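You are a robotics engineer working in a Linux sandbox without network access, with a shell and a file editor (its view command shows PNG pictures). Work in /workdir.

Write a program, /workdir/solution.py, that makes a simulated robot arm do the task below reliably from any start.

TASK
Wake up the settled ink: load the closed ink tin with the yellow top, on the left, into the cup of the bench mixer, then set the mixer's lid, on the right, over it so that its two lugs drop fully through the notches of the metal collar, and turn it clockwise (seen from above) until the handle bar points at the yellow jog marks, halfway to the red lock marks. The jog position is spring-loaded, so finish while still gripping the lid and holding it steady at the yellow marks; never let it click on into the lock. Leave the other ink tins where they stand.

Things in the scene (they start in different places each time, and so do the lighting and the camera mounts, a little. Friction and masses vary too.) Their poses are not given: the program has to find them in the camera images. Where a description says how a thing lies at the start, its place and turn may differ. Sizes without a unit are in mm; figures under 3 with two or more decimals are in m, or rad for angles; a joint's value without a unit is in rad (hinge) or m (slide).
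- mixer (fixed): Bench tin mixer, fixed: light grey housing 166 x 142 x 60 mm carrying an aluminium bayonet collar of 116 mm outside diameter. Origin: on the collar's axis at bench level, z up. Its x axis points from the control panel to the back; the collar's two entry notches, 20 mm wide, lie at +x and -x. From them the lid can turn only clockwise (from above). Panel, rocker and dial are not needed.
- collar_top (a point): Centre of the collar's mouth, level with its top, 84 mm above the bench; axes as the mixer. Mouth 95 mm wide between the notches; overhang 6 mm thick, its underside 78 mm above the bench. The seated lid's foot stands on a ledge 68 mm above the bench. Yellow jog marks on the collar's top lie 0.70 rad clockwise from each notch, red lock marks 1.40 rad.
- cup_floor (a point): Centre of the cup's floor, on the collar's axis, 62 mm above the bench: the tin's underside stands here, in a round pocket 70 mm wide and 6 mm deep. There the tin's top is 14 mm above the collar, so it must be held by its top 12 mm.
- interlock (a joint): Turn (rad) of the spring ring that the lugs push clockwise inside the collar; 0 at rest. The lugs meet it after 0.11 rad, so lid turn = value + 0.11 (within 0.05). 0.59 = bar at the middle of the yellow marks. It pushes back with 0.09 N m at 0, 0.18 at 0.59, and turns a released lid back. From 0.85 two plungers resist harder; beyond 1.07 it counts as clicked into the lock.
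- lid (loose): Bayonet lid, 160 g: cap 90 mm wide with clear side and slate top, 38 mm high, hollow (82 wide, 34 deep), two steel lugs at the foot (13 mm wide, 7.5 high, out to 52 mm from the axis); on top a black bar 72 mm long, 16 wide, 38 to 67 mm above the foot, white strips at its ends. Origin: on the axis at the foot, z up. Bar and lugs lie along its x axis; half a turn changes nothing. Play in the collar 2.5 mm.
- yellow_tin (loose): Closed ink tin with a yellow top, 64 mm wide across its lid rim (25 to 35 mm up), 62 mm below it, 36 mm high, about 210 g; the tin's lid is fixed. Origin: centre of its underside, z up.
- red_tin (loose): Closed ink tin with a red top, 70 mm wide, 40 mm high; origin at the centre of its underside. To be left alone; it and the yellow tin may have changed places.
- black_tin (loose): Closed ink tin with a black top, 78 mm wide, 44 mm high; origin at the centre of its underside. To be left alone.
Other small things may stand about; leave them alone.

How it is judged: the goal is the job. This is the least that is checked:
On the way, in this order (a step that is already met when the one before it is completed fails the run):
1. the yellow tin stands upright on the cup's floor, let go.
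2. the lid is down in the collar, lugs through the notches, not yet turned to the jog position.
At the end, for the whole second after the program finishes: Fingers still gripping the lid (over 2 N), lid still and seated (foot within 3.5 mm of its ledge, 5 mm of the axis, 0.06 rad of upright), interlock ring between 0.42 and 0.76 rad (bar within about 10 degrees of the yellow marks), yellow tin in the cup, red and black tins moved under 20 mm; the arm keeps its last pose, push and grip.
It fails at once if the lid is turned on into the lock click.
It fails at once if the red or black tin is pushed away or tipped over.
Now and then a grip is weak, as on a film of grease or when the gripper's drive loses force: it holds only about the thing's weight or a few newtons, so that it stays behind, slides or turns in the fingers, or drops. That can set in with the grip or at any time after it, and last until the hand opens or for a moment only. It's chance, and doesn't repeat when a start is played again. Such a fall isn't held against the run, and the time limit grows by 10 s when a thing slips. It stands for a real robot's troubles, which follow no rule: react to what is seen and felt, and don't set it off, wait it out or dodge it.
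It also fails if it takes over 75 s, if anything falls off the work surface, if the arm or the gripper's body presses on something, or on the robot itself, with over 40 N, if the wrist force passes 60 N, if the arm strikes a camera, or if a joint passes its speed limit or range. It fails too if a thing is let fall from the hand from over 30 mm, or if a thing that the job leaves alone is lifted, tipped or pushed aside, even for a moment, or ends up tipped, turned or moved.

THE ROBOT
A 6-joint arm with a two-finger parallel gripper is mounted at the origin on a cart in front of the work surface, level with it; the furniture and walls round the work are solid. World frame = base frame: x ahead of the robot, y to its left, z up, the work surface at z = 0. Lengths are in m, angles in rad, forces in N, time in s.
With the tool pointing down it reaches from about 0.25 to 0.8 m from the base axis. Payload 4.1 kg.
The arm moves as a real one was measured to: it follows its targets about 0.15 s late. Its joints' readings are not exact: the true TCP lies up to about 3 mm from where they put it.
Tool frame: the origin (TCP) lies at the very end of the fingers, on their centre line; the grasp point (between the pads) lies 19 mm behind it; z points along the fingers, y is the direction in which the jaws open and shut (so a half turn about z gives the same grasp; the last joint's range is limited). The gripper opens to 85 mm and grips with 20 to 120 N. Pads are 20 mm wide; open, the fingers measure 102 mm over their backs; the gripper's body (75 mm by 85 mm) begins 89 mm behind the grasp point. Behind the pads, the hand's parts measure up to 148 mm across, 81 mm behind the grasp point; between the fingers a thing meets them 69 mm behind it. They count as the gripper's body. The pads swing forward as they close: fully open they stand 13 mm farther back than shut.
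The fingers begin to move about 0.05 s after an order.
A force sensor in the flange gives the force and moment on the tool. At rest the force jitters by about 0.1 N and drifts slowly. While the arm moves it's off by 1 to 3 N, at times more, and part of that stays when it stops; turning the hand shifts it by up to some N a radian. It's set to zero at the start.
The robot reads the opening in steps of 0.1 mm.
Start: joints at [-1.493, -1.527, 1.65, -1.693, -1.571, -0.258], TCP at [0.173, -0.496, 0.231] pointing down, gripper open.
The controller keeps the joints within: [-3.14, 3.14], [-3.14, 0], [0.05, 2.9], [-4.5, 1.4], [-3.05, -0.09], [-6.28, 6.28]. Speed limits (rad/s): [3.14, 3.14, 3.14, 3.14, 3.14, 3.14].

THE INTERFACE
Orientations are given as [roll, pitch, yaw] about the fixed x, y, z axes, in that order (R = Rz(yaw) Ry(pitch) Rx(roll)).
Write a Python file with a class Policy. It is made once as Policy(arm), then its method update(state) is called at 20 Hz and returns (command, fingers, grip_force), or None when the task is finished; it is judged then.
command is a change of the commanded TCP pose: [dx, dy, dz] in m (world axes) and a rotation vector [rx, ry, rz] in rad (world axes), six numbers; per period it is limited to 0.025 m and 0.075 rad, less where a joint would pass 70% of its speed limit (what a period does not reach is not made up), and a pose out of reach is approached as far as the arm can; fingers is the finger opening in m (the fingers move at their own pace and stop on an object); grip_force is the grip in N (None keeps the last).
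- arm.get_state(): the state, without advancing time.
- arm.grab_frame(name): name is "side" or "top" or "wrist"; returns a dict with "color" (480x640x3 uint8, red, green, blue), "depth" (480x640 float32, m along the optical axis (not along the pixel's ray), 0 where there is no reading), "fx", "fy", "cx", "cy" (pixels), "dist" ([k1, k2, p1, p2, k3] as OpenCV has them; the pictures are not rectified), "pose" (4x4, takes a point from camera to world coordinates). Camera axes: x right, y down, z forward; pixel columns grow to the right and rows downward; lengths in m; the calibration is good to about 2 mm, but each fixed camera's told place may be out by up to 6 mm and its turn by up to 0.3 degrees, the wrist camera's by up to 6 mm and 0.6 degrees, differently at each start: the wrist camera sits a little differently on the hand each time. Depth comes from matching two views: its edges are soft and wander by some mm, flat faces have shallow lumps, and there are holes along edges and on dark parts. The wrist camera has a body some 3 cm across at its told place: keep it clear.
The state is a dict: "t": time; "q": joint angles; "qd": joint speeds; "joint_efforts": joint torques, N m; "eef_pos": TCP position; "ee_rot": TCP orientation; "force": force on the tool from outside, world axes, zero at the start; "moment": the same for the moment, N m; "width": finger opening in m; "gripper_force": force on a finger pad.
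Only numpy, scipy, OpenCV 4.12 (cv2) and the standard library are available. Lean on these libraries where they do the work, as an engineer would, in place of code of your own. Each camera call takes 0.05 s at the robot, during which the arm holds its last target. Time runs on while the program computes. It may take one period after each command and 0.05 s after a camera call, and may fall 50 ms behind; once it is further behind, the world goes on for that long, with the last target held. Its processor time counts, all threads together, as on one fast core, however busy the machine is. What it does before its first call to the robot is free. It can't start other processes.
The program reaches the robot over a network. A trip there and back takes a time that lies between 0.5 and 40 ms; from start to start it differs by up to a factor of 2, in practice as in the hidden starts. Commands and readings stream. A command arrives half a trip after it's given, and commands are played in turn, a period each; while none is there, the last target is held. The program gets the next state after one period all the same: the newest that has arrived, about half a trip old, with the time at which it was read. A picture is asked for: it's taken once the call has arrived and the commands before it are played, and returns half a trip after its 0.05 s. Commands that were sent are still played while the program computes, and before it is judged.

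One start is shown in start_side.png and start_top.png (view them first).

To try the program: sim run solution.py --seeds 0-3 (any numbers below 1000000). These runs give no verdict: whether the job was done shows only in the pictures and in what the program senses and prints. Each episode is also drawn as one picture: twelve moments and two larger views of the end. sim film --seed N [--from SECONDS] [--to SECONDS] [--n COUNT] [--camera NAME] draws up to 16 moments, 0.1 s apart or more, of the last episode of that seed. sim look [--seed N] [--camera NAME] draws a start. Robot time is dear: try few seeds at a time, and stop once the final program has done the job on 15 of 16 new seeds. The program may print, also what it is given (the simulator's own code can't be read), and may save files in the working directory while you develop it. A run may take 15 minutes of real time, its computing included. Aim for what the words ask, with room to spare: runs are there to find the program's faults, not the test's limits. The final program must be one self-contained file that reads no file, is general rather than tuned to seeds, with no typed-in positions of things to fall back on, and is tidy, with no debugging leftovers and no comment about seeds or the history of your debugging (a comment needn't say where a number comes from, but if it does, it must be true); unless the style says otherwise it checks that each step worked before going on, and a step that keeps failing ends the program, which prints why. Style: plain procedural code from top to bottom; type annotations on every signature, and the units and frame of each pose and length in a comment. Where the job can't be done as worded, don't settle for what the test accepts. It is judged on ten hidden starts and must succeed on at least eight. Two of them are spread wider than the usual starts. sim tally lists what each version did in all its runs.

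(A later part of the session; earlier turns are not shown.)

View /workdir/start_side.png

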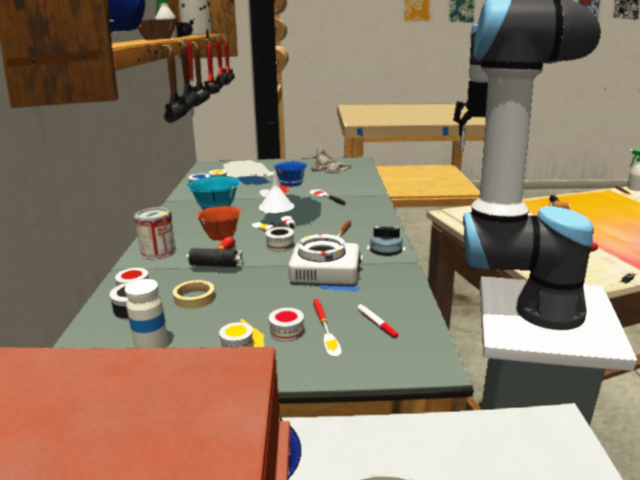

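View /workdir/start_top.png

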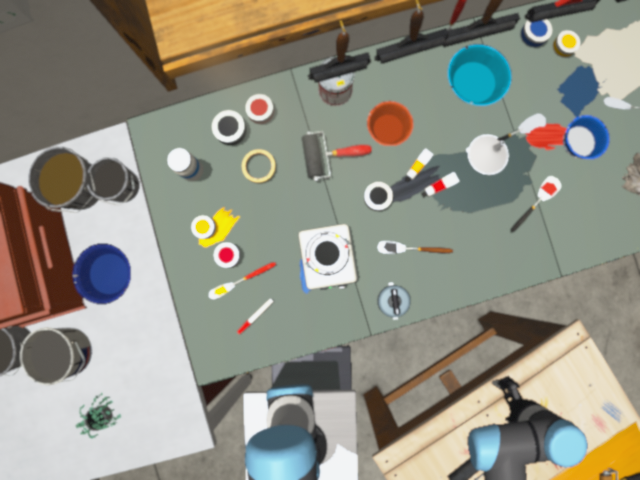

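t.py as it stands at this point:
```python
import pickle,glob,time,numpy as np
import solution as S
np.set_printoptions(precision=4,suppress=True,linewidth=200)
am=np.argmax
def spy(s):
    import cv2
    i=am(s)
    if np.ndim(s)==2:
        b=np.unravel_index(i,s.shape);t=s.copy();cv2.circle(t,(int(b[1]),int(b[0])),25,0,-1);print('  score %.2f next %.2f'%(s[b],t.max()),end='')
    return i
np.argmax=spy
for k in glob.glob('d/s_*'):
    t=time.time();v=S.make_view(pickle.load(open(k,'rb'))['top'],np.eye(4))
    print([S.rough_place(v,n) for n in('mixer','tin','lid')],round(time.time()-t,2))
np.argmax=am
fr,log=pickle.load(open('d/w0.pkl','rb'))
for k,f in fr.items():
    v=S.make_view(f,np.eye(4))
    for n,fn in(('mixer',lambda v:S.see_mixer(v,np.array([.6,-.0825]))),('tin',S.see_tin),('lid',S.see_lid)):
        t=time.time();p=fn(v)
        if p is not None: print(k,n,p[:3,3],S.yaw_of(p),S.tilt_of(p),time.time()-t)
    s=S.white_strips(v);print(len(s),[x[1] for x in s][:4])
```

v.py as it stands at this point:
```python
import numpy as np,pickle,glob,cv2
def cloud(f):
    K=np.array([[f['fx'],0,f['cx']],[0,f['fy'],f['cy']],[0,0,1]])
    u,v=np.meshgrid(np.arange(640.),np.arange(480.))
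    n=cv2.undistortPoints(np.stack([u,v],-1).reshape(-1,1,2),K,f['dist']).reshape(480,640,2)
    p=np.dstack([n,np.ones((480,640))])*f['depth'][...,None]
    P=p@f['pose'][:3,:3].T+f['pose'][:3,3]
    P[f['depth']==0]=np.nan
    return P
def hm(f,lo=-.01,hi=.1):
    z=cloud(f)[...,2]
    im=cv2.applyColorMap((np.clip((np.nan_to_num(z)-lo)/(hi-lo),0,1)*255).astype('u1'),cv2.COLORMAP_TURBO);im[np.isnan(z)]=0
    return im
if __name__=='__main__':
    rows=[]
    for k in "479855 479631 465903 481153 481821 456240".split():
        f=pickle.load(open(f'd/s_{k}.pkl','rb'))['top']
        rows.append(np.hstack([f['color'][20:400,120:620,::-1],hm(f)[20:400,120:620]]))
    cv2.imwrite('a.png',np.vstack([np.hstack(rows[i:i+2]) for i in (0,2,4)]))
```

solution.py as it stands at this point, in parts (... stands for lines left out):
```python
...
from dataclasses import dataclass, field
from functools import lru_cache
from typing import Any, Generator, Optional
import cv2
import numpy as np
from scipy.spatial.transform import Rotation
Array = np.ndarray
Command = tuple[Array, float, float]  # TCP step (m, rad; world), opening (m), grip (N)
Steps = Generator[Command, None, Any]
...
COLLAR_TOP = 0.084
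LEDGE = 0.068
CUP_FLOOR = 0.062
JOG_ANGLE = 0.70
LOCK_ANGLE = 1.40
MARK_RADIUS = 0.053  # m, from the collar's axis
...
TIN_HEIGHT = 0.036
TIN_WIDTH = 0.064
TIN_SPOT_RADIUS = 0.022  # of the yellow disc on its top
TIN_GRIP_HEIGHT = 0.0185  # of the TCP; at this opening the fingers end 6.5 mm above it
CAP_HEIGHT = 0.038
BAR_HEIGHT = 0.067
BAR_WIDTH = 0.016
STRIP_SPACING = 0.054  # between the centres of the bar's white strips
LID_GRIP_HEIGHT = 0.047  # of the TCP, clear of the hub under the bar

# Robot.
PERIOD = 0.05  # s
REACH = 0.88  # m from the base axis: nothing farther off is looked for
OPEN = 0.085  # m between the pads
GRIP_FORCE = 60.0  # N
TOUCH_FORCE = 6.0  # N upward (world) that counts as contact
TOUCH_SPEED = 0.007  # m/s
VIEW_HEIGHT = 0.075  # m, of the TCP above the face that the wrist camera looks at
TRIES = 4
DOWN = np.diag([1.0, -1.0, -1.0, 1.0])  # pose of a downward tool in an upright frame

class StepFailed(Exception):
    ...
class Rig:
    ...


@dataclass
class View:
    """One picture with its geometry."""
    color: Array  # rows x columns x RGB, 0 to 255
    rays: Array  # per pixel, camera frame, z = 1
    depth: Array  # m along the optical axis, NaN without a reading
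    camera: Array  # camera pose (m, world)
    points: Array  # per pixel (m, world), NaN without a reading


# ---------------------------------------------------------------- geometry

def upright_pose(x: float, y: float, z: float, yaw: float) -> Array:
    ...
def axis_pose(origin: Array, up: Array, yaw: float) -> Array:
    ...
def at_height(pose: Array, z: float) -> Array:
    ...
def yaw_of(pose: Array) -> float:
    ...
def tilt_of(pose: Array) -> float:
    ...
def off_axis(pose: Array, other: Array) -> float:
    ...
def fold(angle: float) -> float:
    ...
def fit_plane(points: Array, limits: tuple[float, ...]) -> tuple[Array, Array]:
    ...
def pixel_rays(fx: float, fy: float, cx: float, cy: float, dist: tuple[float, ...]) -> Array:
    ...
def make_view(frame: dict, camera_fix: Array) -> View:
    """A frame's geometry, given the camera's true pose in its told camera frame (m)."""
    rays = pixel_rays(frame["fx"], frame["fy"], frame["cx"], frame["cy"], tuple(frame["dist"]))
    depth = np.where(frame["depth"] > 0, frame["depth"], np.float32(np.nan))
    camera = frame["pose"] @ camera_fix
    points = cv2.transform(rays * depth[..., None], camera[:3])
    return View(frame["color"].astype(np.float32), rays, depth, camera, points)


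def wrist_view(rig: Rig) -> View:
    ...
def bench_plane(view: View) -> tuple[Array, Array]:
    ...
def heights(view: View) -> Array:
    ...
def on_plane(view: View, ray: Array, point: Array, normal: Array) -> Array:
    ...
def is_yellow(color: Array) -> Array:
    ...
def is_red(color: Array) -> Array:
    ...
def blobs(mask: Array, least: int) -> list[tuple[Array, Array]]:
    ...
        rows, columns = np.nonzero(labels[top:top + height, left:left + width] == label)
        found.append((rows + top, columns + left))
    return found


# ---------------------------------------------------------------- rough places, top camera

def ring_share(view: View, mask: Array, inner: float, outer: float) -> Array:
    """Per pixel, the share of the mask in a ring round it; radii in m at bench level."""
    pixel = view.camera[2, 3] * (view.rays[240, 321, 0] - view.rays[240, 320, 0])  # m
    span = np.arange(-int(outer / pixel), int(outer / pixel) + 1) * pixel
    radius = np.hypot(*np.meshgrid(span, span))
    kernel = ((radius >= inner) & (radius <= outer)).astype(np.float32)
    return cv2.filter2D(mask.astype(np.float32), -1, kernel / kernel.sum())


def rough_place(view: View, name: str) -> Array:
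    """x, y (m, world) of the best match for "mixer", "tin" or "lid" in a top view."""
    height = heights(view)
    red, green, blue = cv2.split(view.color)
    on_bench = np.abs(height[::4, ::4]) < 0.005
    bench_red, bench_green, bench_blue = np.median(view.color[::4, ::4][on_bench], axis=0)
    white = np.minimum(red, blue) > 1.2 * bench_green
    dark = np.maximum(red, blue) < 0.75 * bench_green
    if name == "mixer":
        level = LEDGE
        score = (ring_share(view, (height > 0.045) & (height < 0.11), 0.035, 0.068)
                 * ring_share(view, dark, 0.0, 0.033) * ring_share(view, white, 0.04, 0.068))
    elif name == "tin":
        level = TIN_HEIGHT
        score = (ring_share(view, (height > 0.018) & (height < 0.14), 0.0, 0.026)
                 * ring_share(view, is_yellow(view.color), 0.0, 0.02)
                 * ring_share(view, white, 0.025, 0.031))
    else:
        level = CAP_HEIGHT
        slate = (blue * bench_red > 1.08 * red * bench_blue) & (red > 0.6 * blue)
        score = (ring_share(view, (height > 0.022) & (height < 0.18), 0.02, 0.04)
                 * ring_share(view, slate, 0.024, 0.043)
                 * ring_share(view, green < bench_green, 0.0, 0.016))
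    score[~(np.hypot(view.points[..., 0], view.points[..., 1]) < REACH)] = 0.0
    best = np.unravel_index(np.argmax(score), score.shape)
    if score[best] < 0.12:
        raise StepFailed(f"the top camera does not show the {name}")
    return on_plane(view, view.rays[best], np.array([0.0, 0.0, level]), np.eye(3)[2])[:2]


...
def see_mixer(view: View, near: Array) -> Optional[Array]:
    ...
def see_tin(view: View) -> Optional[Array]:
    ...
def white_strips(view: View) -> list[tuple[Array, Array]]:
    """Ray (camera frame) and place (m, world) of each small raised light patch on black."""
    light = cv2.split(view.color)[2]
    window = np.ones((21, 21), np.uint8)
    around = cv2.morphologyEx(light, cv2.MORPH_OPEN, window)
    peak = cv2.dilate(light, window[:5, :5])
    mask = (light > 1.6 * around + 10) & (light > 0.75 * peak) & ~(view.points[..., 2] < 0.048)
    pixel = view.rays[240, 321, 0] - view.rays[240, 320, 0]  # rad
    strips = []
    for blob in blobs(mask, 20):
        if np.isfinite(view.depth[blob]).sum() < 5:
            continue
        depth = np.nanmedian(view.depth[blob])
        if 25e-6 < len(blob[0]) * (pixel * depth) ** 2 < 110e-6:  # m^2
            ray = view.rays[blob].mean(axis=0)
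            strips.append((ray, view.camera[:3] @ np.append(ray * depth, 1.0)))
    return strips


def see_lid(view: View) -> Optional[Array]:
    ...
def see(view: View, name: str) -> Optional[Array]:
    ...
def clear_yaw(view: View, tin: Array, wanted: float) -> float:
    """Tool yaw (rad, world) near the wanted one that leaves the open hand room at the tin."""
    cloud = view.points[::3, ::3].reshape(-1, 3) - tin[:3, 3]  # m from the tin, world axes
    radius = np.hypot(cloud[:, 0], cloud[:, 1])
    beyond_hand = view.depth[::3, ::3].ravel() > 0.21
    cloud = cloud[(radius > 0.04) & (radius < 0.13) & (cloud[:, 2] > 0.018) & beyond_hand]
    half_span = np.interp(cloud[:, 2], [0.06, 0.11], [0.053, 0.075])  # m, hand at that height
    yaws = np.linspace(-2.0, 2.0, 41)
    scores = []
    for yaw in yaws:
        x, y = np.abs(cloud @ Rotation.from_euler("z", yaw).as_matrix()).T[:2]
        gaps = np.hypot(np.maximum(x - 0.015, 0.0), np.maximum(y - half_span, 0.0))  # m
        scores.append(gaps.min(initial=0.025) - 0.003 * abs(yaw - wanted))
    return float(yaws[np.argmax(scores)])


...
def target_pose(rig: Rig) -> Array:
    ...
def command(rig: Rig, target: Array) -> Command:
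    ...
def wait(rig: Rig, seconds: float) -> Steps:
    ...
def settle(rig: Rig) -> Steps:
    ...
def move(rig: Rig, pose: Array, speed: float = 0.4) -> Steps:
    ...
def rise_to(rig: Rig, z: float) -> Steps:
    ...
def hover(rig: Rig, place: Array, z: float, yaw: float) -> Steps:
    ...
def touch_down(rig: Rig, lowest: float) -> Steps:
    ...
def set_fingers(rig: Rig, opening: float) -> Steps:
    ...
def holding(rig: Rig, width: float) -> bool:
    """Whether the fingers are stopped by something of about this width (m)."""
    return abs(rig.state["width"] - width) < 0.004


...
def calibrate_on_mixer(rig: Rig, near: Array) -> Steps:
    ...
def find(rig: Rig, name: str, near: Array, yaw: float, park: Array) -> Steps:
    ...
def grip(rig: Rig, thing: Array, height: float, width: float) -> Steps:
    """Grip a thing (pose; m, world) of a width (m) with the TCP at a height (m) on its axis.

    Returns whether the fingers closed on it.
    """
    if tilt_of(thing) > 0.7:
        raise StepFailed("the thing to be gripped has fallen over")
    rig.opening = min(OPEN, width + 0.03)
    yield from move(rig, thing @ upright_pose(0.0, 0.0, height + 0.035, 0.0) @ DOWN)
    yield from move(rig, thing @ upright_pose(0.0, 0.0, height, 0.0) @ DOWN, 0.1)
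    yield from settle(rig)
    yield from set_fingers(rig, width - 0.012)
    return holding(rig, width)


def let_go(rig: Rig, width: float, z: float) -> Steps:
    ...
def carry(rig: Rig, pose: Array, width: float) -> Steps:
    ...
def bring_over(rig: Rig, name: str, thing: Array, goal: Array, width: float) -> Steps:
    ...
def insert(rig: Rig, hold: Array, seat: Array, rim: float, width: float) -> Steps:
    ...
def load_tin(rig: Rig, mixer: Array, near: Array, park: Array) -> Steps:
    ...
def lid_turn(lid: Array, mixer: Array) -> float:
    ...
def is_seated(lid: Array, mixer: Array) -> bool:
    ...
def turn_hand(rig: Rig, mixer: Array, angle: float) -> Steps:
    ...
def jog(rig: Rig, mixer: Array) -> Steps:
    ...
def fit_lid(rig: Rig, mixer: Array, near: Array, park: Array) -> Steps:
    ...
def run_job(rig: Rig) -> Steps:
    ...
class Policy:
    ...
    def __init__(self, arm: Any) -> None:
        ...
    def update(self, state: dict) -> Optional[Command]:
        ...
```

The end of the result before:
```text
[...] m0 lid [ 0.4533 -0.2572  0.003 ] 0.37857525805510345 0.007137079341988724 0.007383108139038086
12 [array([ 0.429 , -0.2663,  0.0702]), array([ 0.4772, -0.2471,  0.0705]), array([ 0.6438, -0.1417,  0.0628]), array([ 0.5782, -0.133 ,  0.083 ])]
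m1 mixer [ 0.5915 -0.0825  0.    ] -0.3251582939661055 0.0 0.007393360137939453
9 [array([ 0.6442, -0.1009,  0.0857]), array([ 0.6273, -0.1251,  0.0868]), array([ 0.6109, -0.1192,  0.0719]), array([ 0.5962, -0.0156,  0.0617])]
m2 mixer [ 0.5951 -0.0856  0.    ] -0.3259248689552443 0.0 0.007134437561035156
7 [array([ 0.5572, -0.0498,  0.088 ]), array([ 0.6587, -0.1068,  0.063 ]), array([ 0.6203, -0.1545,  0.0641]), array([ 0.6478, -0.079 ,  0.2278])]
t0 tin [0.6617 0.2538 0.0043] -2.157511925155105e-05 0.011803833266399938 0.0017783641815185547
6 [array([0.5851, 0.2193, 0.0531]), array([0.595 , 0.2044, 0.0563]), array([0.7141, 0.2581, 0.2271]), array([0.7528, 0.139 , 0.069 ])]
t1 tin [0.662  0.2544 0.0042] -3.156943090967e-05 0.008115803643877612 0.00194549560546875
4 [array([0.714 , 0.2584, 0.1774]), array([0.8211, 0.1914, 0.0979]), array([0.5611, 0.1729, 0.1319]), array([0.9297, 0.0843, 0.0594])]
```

```bash
cd /workdir; python3 - <<'E'
s=open('solution.py').read()
s=s.replace("STRIP_SPACING = 0.054","STRIP_SPACING = 0.052")
s=s.replace("""(height < 0.18), 0.02, 0.04)
""","""(height < 0.08), 0.0, 0.04)
                 * ring_share(view, np.abs(height) < 0.018, 0.058, 0.072)
""")
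open('solution.py','w').write(s)
E
python3 t.py | head -6
cat > tail.py <<'E'

# ---- development instrumentation
import pickle, inspect
np.set_printoptions(precision=4,suppress=True,linewidth=200)
_R={'fr':[],'log':[]}
def _fmt(r):
    if isinstance(r,tuple): r=r[0]
    if isinstance(r,np.ndarray) and r.shape==(4,4): return f"{r[:3,3]} yaw {yaw_of(r):.3f} tilt {tilt_of(r):.3f}"
    return str(r)
def _say(n,r):
    s=_R['rig'].state
    print(f"{s['t']:.1f} {n}: {_fmt(r)} | tcp {s['eef_pos']} {s['ee_rot'][2]:.3f} w {s['width']:.4f} g {s['gripper_force']:.0f} F {s['force'].round(1)} Mz {s['moment'][2]:.2f}")
def _wrap(n):
    f=globals()[n]
    if inspect.isgeneratorfunction(f):
        def g(*a):
            r=yield from f(*a); _say(n,r); return r
    else:
        def g(*a):
            r=f(*a); _say(n,r); return r
    globals()[n]=g
for _n in "see_mixer see_tin see_lid calibrate_on_mixer grip bring_over touch_down jog".split(): _wrap(_n)
class _Arm:
    def __init__(s,a): s.a=a
    def get_state(s): return s.a.get_state()
    def grab_frame(s,n):
        f=s.a.grab_frame(n); _R['fr'].append((n,_R['rig'].state['t'],f)); return f
_P=Policy
class Policy(_P):
    def __init__(s,arm):
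        super().__init__(_Arm(arm)); _R['rig']=s.rig
    def update(s,st):
        _R['log'].append((st,s.rig.target.copy()))
        c=super().update(st)
        if c is None:
            key="%06d"%(abs(_R['fr'][0][2]['pose'][0,3])*1e6%1e6); print(key)
            pickle.dump((_R['fr'],_R['log']),open(f'/workdir/d/r_{key}.pkl','wb'))
        return c
E
cat solution.py tail.py > dbg.py; sim run dbg.py --seeds 0-1
```

```text
  score 0.73 next 0.25  score 0.99 next 0.11  score 0.93 next 0.15[array([ 0.6086, -0.111 ]), array([0.5842, 0.2926]), array([ 0.4391, -0.2021])] 0.12
  score 0.77 next 0.19  score 0.98 next 0.13  score 0.91 next 0.14[array([ 0.4993, -0.0344]), array([0.6158, 0.2075]), array([ 0.4105, -0.2142])] 0.1
  score 0.83 next 0.22  score 0.98 next 0.07  score 0.98 next 0.72[array([ 0.6051, -0.1248]), array([0.566 , 0.2963]), array([ 0.4465, -0.2361])] 0.09
  score 0.90 next 0.20  score 1.00 next 0.09  score 0.89 next 0.04[array([ 0.4588, -0.054 ]), array([0.5418, 0.319 ]), array([ 0.4752, -0.2645])] 0.09
  score 0.78 next 0.24  score 1.00 next 0.06  score 0.91 next 0.91[array([0.6339, 0.0751]), array([0.6567, 0.2711]), array([ 0.7035, -0.2332])] 0.09
  score 0.86 next 0.19  score 1.00 next 0.10  score 0.90 next 0.15[array([ 0.5993, -0.0825]), array([0.6663, 0.2577]), array([ 0.4522, -0.2607])] 0.09
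seed 0: ran (26.36 s, 0.12 s of it while the program computed)
  peaks (forces smoothed over 0.04 s; joint_speed as a share of its limit): {'wrist_N': 15.01, 'joint_speed': 0.56}
  printed:
    2.8 see_mixer: [ 0.5945 -0.0788  0.    ] yaw -0.327 tilt 0.000 | tcp [ 0.5991 -0.0826  0.159 ] -1.571 w 0.0850 g 0 F [ 1.7 -1.  -0.3] Mz -0.01
    6.7 see_mixer: [ 0.595  -0.0855  0.    ] yaw -0.326 tilt 0.000 | tcp [ 0.5945 -0.0788  0.159 ] 1.570 w 0.0850 g 0 F [ -4.6 -12.4  -0.1] Mz 0.13
    6.7 calibrate_on_mixer: [ 0.5947 -0.0821  0.    ] yaw -0.326 tilt 0.000 | tcp [ 0.5945 -0.0788  0.159 ] 1.570 w 0.0850 g 0 F [ -4.6 -12.4  -0.1] Mz 0.13
    8.6 see_tin: [0.6621 0.2575 0.0001] yaw -0.000 tilt 0.004 | tcp [0.6663 0.2577 0.159 ] 0.500 w 0.0850 g 0 F [-8.1 -6.8 -0. ] Mz 0.08
    11.1 grip: False | tcp [0.6627 0.2576 0.0198] 1.600 w 0.0592 g 64 F [ -6.5 -12.8  11.6] Mz 0.14
    12.6 see_tin: [0.6617 0.2573 0.    ] yaw -0.000 tilt 0.008 | tcp [0.6622 0.2575 0.1728] 1.600 w 0.0850 g 0 F [ -4.2 -12.4  -0.4] Mz 0.13
    15.4 grip: False | tcp [0.6624 0.2575 0.0198] 0.300 w 0.0595 g 65 F [-9.9 -5.5 11. ] Mz 0.11
    16.9 see_tin: [0.6626 0.2565 0.0001] yaw 0.000 tilt 0.007 | tcp [0.6618 0.2573 0.1728] 0.300 w 0.0850 g 0 F [-7.8 -5.  -0.7] Mz 0.08
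    19.6 grip: False | tcp [0.6632 0.2567 0.0197] -1.000 w 0.0591 g 64 F [-2.6  0.4 11.2] Mz 0.01
    21.1 see_tin: [ 0.6625  0.2564 -0.    ] yaw 0.000 tilt 0.004 | tcp [0.6626 0.2565 0.1728] -1.000 w 0.0850 g 0 F [-1.8  0.3 -0.4] Mz 0.01
    23.5 grip: False | tcp [0.6631 0.2566 0.0197] -2.000 w 0.0591 g 65 F [ 3.  -2.8 11.1] Mz 0.02
    25.0 see_tin: [0.6628 0.2559 0.0001] yaw 0.000 tilt 0.005 | tcp [0.6625 0.2564 0.1728] -2.000 w 0.0850 g 0 F [ 4.  -2.8 -0.5] Mz 0.01
    Stopped: the yellow tin does not come to stand in the cup.
    479855
seed 1: ran (27.18 s, 0.14 s of it while the program computed)
  peaks (forces smoothed over 0.04 s; joint_speed as a share of its limit): {'wrist_N': 17.19, 'joint_speed': 0.59}
  printed:
    2.8 see_mixer: [ 0.5084 -0.0389  0.    ] yaw 0.327 tilt 0.000 | tcp [ 0.4992 -0.0346  0.159 ] -1.571 w 0.0850 g 0 F [-1.3 -0.8 -0.1] Mz -0.02
    6.7 see_mixer: [ 0.4984 -0.0451  0.    ] yaw 0.326 tilt 0.000 | tcp [ 0.5084 -0.0389  0.159 ] 1.570 w 0.0850 g 0 F [-4.3  8.3  0.4] Mz 0.11
    6.7 calibrate_on_mixer: [ 0.5034 -0.042   0.    ] yaw 0.326 tilt 0.000 | tcp [ 0.5084 -0.0389  0.159 ] 1.570 w 0.0850 g 0 F [-4.3  8.3  0.4] Mz 0.11
    8.4 see_tin: [0.6199 0.203  0.0002] yaw 0.000 tilt 0.009 | tcp [0.6158 0.2075 0.159 ] 0.500 w 0.0850 g 0 F [0.1 6.7 0.2] Mz 0.11
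    10.9 grip: False | tcp [0.6206 0.2031 0.0199] 1.600 w 0.0592 g 63 F [-6.1  7.5 14.2] Mz 0.11
    12.4 see_tin: [0.6195 0.2035 0.0002] yaw 0.000 tilt 0.012 | tcp [0.62   0.203  0.1728] 1.600 w 0.0850 g 0 F [-4.1  7.9 -0.3] Mz 0.11
    16.0 grip: False | tcp [0.6201 0.2035 0.0199] -0.500 w 0.0593 g 64 F [-0.7  2.7 12.5] Mz 0.03
    17.5 see_tin: [0.6206 0.2021 0.0002] yaw 0.000 tilt 0.015 | tcp [0.6195 0.2035 0.1728] -0.500 w 0.0850 g 0 F [ 1.9  3.  -0.4] Mz 0.06
    20.1 grip: False | tcp [0.6213 0.2022 0.0199] 0.600 w 0.0590 g 64 F [-2.3  6.7 13.8] Mz 0.16
    21.6 see_tin: [0.6215 0.2019 0.0002] yaw -0.000 tilt 0.007 | tcp [0.6206 0.2021 0.1728] 0.600 w 0.0850 g 0 F [ 0.3  7.4 -0.1] Mz 0.11
    24.3 grip: False | tcp [0.6222 0.2019 0.0199] -0.700 w 0.0592 g 64 F [-0.9  2.1 13.7] Mz 0.03
    25.8 see_tin: [0.6218 0.201  0.0003] yaw 0.000 tilt 0.020 | tcp [0.6215 0.2019 0.1728] -0.700 w 0.0850 g 0 F [ 1.9  2.  -0.2] Mz 0.04
    Stopped: the yellow tin does not come to stand in the cup.
    479631
seed 0 drawn, picture: /workdir/pics/film_9_0.png
seed 1 drawn, picture: /workdir/pics/film_9_1.png
2 run
```

```bash
cd /workdir; cat > t2.py <<'E'
import pickle,glob,cv2,numpy as np
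import solution as S
ims=[]
for k,l,b in (("479855",(266,265),(273,178)),("479631",(243,266),(255,183)),("465903",(243,263),(266,175)),("481153",(262,249),(243,184)),("481821",(253,267),(255,170)),("456240",(302,267),(250,170))):
    v=S.make_view(pickle.load(open(f'd/s_{k}.pkl','rb'))['top'],np.eye(4));h=S.heights(v)
    U,V=np.meshgrid(np.arange(640),np.arange(480));o=[np.median(v.color[abs(h)<.005],0)];c=[]
    for (u,w),r0,r1 in((l,9,14),(b,10,12.5)):
        r=np.hypot(U-u-120,V-w-20);o.append(np.median(v.color[(r>r0)&(r<r1)],0));c.append(v.color[w-5:w+45,u+95:u+145,::-1])
    print(o);ims.append(np.vstack(c))
cv2.imwrite('a.png',cv2.resize(np.hstack(ims),None,fx=5,fy=5))
E
python3 t2.py
```

View /workdir/a.png

```text
[array([130., 137., 121.], dtype=float32), array([145., 161., 163.], dtype=float32), array([231., 227., 215.], dtype=float32)]
[array([136., 142., 119.], dtype=float32), array([151., 164., 159.], dtype=float32), array([241., 237., 219.], dtype=float32)]
[array([132., 139., 120.], dtype=float32), array([136., 151., 151.], dtype=float32), array([233. , 228. , 214.5], dtype=float32)]
[array([128., 136., 123.], dtype=float32), array([180., 193., 196.], dtype=float32), array([242. , 240. , 233.5], dtype=float32)]
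[array([150., 160., 139.], dtype=float32), array([179., 197., 197.], dtype=float32), array([236. , 241. , 239.5], dtype=float32)]
[array([155., 160., 136.], dtype=float32), array([190. , 202. , 196.5], dtype=float32), array([237., 242., 240.], dtype=float32)]
[ WARN:0@0.366] global loadsave.cpp:1063 imwrite_ Unsupported depth image for selected encoder is fallbacked to CV_8U.
```

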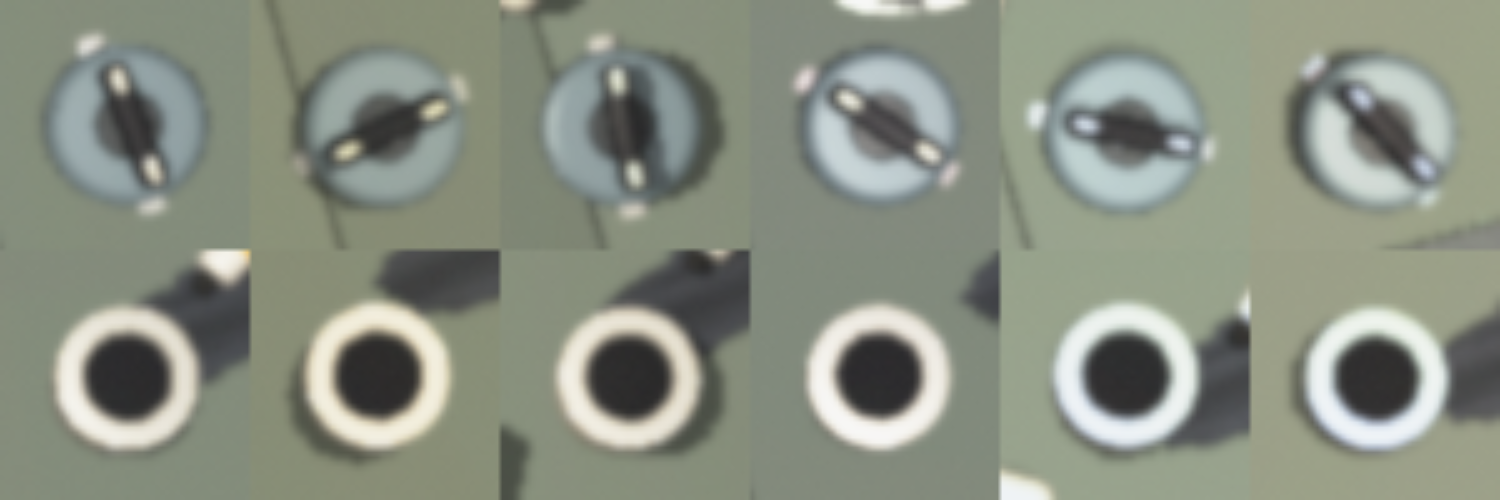

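```bash
cd /workdir; python3 - <<'E'
s=open('solution.py').read()
def rep(a,b):
    global s
    assert a in s,a
    s=s.replace(a,b)
rep('''def ring_share(view: View, mask: Array, inner: float, outer: float) -> Array:
    """Per pixel, the share of the mask in a ring round it; radii in m at bench level."""
    pixel = view.camera[2, 3] * (view.rays[240, 321, 0] - view.rays[240, 320, 0])  # m
    span = np.arange(-int(outer / pixel), int(outer / pixel) + 1) * pixel
    radius = np.hypot(*np.meshgrid(span, span))
''','''def patch_grid(view: View, half: float) -> Array:
    """Offsets (m at bench level, picture axes) of the pixels in a square of a half side (m)."""
    pixel = view.camera[2, 3] / view.focal  # m
    span = np.arange(-int(half / pixel), int(half / pixel) + 1) * pixel
    return np.array(np.meshgrid(span, span))


def ring_share(view: View, mask: Array, inner: float, outer: float) -> Array:
    """Per pixel, the share of the mask in a ring round it; radii in m at bench level."""
    radius = np.hypot(*patch_grid(view, outer))
''')
rep('''def rough_place(''','''def bar_match(view: View) -> Array:
    """Per pixel, how like the lid's black bar with its white strips it looks, at any turn."""
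    u, v = patch_grid(view, 0.036)
    patterns = []
    for turn in np.linspace(0.0, np.pi, 12, endpoint=False):
        x = np.abs(u * np.cos(turn) + v * np.sin(turn))  # m, lid frame
        y = np.abs(v * np.cos(turn) - u * np.sin(turn))
        strip = (np.abs(x - STRIP_SPACING / 2) < 0.007) & (y < 0.0025)
        patterns.append((y > BAR_WIDTH / 2) | (x > 0.036) | strip)
    patterns = np.float32(patterns) - np.float32(patterns).mean(axis=0)  # blind to round things
    blue = cv2.copyMakeBorder(view.color[..., 2], *[len(u) // 2] * 4, cv2.BORDER_REPLICATE)
    return np.max([cv2.matchTemplate(blue, cv2.GaussianBlur(pattern, (0, 0), 0.8),
                                     cv2.TM_CCOEFF_NORMED) for pattern in patterns], axis=0)


def rough_place(''')
rep('''        slate = (blue * bench_red > 1.08 * red * bench_blue) & (red > 0.6 * blue)
''','')
rep('''                 * ring_share(view, slate, 0.024, 0.043)
                 * ring_share(view, green < bench_green, 0.0, 0.016))''','''                 * ring_share(view, green < bench_green, 0.0, 0.016) * bar_match(view))''')
rep('''    on_bench = np.abs(height[::4, ::4]) < 0.005
    bench_red, bench_green, bench_blue = np.median(view.color[::4, ::4][on_bench], axis=0)
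    white = np.minimum(red, blue) > 1.2 * bench_green''','''    bench_green = np.median(green[np.abs(height) < 0.005])
    white = np.minimum(red, blue) > 1.1 * bench_green''')
rep('''    depth: Array  # m along''','''    focal: float  # pixels
    depth: Array  # m along''')
rep("np.float32), rays, depth,",'np.float32), rays, frame["fx"], depth,')
rep('''    pixel = view.rays[240, 321, 0] - view.rays[240, 320, 0]  # rad
''','')
rep("(pixel * depth)","(depth / view.focal)")
rep('''    beyond_hand = view.depth[::3, ::3].ravel() > 0.21
''','''    hand = cv2.dilate((view.depth < 0.21).astype(np.uint8), np.ones((21, 21), np.uint8))
    beyond_hand = hand[::3, ::3].ravel() == 0
''')
rep('''of about this width (m)."""
    return abs(rig.state["width"] - width) < 0.004''','''of this width (m), allowing for their flex."""
    return -0.008 < rig.state["width"] - width < 0.004''')
rep("width - 0.012)","width - 0.014)")
rep("GRIP_FORCE = 60.0","GRIP_FORCE = 50.0")
open('solution.py','w').write(s)
E
python3 t.py | head -6;cat solution.py tail.py > dbg.py; sim run dbg.py --seeds 0-1
```

```text
  score 0.80 next 0.26  score 0.99 next 0.12  score 0.25 next 0.20[array([ 0.6086, -0.111 ]), array([0.5842, 0.2926]), array([ 0.4247, -0.2129])] 0.19
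  score 0.86 next 0.21  score 0.99 next 0.13  score 0.37 next 0.22[array([ 0.4993, -0.0344]), array([0.6158, 0.2075]), array([ 0.4106, -0.2114])] 0.15
  score 0.89 next 0.23  score 0.98 next 0.08  score 0.37 next 0.19[array([ 0.6051, -0.1248]), array([0.566 , 0.2963]), array([ 0.4435, -0.2415])] 0.16
  score 0.93 next 0.22  score 1.00 next 0.09  score 0.39 next 0.18[array([ 0.4588, -0.054 ]), array([0.5418, 0.319 ]), array([ 0.4723, -0.2673])] 0.16
  score 0.83 next 0.26  score 1.00 next 0.06  score 0.37 next 0.21[array([0.6339, 0.0751]), array([0.6567, 0.2711]), array([ 0.433 , -0.3705])] 0.15
  score 0.90 next 0.20  score 1.00 next 0.11  score 0.28 next 0.21[array([ 0.5993, -0.0825]), array([0.6663, 0.2577]), array([ 0.4522, -0.2607])] 0.16
seed 0: ran (33.47 s, 0.14 s of it while the program computed)
  peaks (forces smoothed over 0.04 s; joint_speed as a share of its limit): {'wrist_N': 13.17, 'joint_speed': 0.56}
  printed:
    2.9 see_mixer: [ 0.5945 -0.0788  0.    ] yaw -0.326 tilt 0.000 | tcp [ 0.5991 -0.0827  0.159 ] -1.571 w 0.0850 g 0 F [ 1.5 -1.2 -0.2] Mz -0.00
    6.8 see_mixer: [ 0.595  -0.0855  0.    ] yaw -0.325 tilt 0.000 | tcp [ 0.5945 -0.0788  0.159 ] 1.570 w 0.0850 g 0 F [ -4.5 -12.7  -0.1] Mz 0.13
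    6.8 calibrate_on_mixer: [ 0.5947 -0.0821  0.    ] yaw -0.326 tilt 0.000 | tcp [ 0.5945 -0.0788  0.159 ] 1.570 w 0.0850 g 0 F [ -4.5 -12.7  -0.1] Mz 0.13
    8.6 see_tin: [0.6624 0.2573 0.    ] yaw 0.000 tilt 0.006 | tcp [0.6663 0.2577 0.159 ] 0.500 w 0.0850 g 0 F [-8.1 -7.  -0.2] Mz 0.09
    10.5 grip: True | tcp [0.663  0.2574 0.0196] 0.500 w 0.0599 g 56 F [-9.3 -6.4  9.3] Mz 0.10
    13.4 see_tin: [ 0.595  -0.0818  0.0973] yaw -0.000 tilt 0.002 | tcp [ 0.5946 -0.082   0.1173] 0.500 w 0.0599 g 55 F [-8.2 -6.1 -2.6] Mz 0.09
    13.4 bring_over: [-0.0004 -0.0002  0.0202] yaw -0.000 tilt 3.142 | tcp [ 0.5946 -0.082   0.1173] 0.500 w 0.0599 g 55 F [-8.2 -6.1 -2.6] Mz 0.09
    16.1 touch_down: True | tcp [ 0.5943 -0.0825  0.0814] 0.500 w 0.0599 g 55 F [-9.9 -6.   0.8] Mz 0.08
    17.4 see_tin: [ 0.5944 -0.0826  0.0615] yaw 0.000 tilt 0.003 | tcp [ 0.5945 -0.0825  0.1729] 0.500 w 0.0850 g 0 F [-8.1 -6.9 -0.7] Mz 0.09
    18.9 see_lid: None | tcp [ 0.4523 -0.2606  0.173 ] -0.325 w 0.0850 g 0 F [-5.6 -1.2 -0.1] Mz 0.04
    21.1 see_lid: [ 0.4507 -0.2595 -0.0003] yaw 0.379 tilt 0.003 | tcp [ 0.4522 -0.2607  0.2311] 1.245 w 0.0850 g 0 F [ -6.6 -11.   -0.5] Mz 0.12
    22.0 see_lid: [ 0.4499 -0.2599 -0.0004] yaw 0.380 tilt 0.004 | tcp [ 0.4507 -0.2595  0.1588] 1.245 w 0.0850 g 0 F [ -6.4 -10.9   0.7] Mz 0.13
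    24.4 grip: True | tcp [ 0.4501 -0.2598  0.0469] 0.380 w 0.0128 g 51 F [-8.3 -5.   4.4] Mz 0.08
    26.6 see_lid: [ 0.5958 -0.0827  0.1172] yaw -0.322 tilt 0.004 | tcp [ 0.5946 -0.0822  0.1648] -0.325 w 0.0128 g 51 F [-6.1 -1.9 -1.6] Mz 0.04
    26.6 bring_over: [-0.0015  0.0002  0.0478] yaw -0.003 tilt 3.142 | tcp [ 0.5946 -0.0822  0.1648] -0.325 w 0.0128 g 51 F [-6.1 -1.9 -1.6] Mz 0.04
    30.8 touch_down: True | tcp [ 0.5935 -0.0815  0.1152] -0.329 w 0.0128 g 51 F [-5.5 -1.6  0.2] Mz 0.05
    30.8 see_lid: [ 0.5945 -0.0821  0.0676] yaw -0.325 tilt 0.006 | tcp [ 0.5935 -0.0815  0.1152] -0.329 w 0.0128 g 51 F [-5.5 -1.6  0.2] Mz 0.05
    32.1 see_lid: [ 0.5949 -0.082   0.0677] yaw -1.022 tilt 0.001 | tcp [ 0.5941 -0.0808  0.1153] -1.029 w 0.0128 g 51 F [-1.6  0.3  0.1] Mz 0.21
    32.1 jog: True | tcp [ 0.5941 -0.0808  0.1153] -1.029 w 0.0128 g 51 F [-1.6  0.3  0.1] Mz 0.21
    Done: the tin is in the cup and the lid is held at the jog marks.
    479855
seed 1: ran (30.43 s, 0.17 s of it while the program computed)
  peaks (forces smoothed over 0.04 s; joint_speed as a share of its limit): {'wrist_N': 16.43, 'joint_speed': 0.59}
  printed:
    2.8 see_mixer: [ 0.5084 -0.0389  0.    ] yaw 0.327 tilt 0.000 | tcp [ 0.4992 -0.0346  0.159 ] -1.571 w 0.0850 g 0 F [-1.5 -0.5  0.1] Mz -0.02
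    6.7 see_mixer: [ 0.4984 -0.0451  0.    ] yaw 0.326 tilt 0.000 | tcp [ 0.5084 -0.0389  0.159 ] 1.570 w 0.0850 g 0 F [-4.2  8.3 -0. ] Mz 0.11
    6.7 calibrate_on_mixer: [ 0.5034 -0.042   0.    ] yaw 0.326 tilt 0.000 | tcp [ 0.5084 -0.0389  0.159 ] 1.570 w 0.0850 g 0 F [-4.2  8.3 -0. ] Mz 0.11
    8.4 see_tin: [0.6199 0.2032 0.0003] yaw -0.000 tilt 0.009 | tcp [0.6158 0.2075 0.159 ] 0.500 w 0.0850 g 0 F [0.2 6.8 0. ] Mz 0.10
    10.3 grip: True | tcp [0.6205 0.2034 0.0198] 0.500 w 0.0597 g 54 F [-1.8  6.6 11. ] Mz 0.12
    12.7 see_tin: [ 0.5036 -0.0419  0.098 ] yaw 0.000 tilt 0.006 | tcp [ 0.5034 -0.0418  0.1173] 0.500 w 0.0596 g 54 F [ 0.4  7.6 -1.7] Mz 0.12
    12.7 bring_over: [-0.0002 -0.0002  0.0195] yaw 0.000 tilt 3.142 | tcp [ 0.5034 -0.0418  0.1173] 0.500 w 0.0596 g 54 F [ 0.4  7.6 -1.7] Mz 0.12
    15.3 touch_down: True | tcp [ 0.5032 -0.0421  0.0815] 0.500 w 0.0596 g 54 F [-1.   7.5  1.3] Mz 0.12
    16.7 see_tin: [ 0.503  -0.0426  0.062 ] yaw -0.000 tilt 0.003 | tcp [ 0.5034 -0.0422  0.1729] 0.500 w 0.0850 g 0 F [ 0.2  7.1 -0.4] Mz 0.11
    18.0 see_lid: [ 0.4172 -0.2211 -0.0001] yaw -1.150 tilt 0.003 | tcp [ 0.4107 -0.2113  0.173 ] 0.326 w 0.0850 g 0 F [ 1.1  6.9 -0.1] Mz 0.11
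    21.1 grip: True | tcp [ 0.4175 -0.2212  0.0472] -1.150 w 0.0128 g 51 F [-0.4  1.   6. ] Mz 0.02
    23.8 see_lid: None | tcp [ 0.5033 -0.042   0.1649] 0.325 w 0.0128 g 50 F [ 1.   6.1 -1.3] Mz 0.10
    23.8 bring_over: [ 0.    -0.     0.047] yaw -0.000 tilt 3.142 | tcp [ 0.5033 -0.042   0.1649] 0.325 w 0.0128 g 50 F [ 1.   6.1 -1.3] Mz 0.10
    27.8 touch_down: True | tcp [ 0.5035 -0.042   0.1154] 0.326 w 0.0128 g 51 F [1.  6.4 1.2] Mz 0.11
    27.8 see_lid: [ 0.504  -0.0419  0.0684] yaw 0.328 tilt 0.004 | tcp [ 0.5035 -0.042   0.1154] 0.326 w 0.0128 g 51 F [1.  6.4 1.2] Mz 0.11
    29.1 see_lid: [ 0.5033 -0.0419  0.0684] yaw -0.363 tilt 0.002 | tcp [ 0.5034 -0.0419  0.1155] -0.374 w 0.0128 g 51 F [2.1 4.4 0.9] Mz 0.27
    29.1 jog: True | tcp [ 0.5034 -0.0419  0.1155] -0.374 w 0.0128 g 51 F [2.1 4.4 0.9] Mz 0.27
    Done: the tin is in the cup and the lid is held at the jog marks.
    479631
seed 0 drawn, picture: /workdir/pics/film_11_0.png
seed 1 drawn, picture: /workdir/pics/film_11_1.png
2 run
```

View /workdir/pics/film_11_0.png

```bash
cd /workdir; cat > t3.py <<'E'
import pickle,glob,cv2,numpy as np
import solution as S
from v import hm
np.set_printoptions(precision=4,suppress=True,linewidth=200)
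o=[]
for k,i in(('479855',6),('479631',7),('479631',9),('479631',4)):
    n,t,f=pickle.load(open(f'd/r_{k}.pkl','rb'))[0][i]
    v=S.make_view(f,np.eye(4));im=f['color'][...,::-1].copy()
    for r,p in S.white_strips(v):
        cv2.circle(im,(int(r[0]*f['fx']+f['cx']),int(r[1]*f['fx']+f['cy'])),2,(0,0,255),-1)
    z=np.nanmedian(v.points[240:260,290:310,2])
    o.append(np.vstack([im[140:420,185:425],hm(f,z-.05,z+.03)[140:420,185:425]]))
cv2.imwrite('a.png',cv2.resize(np.hstack(o),None,fx=2,fy=2))
E
python3 t3.py
```

View /workdir/a.png

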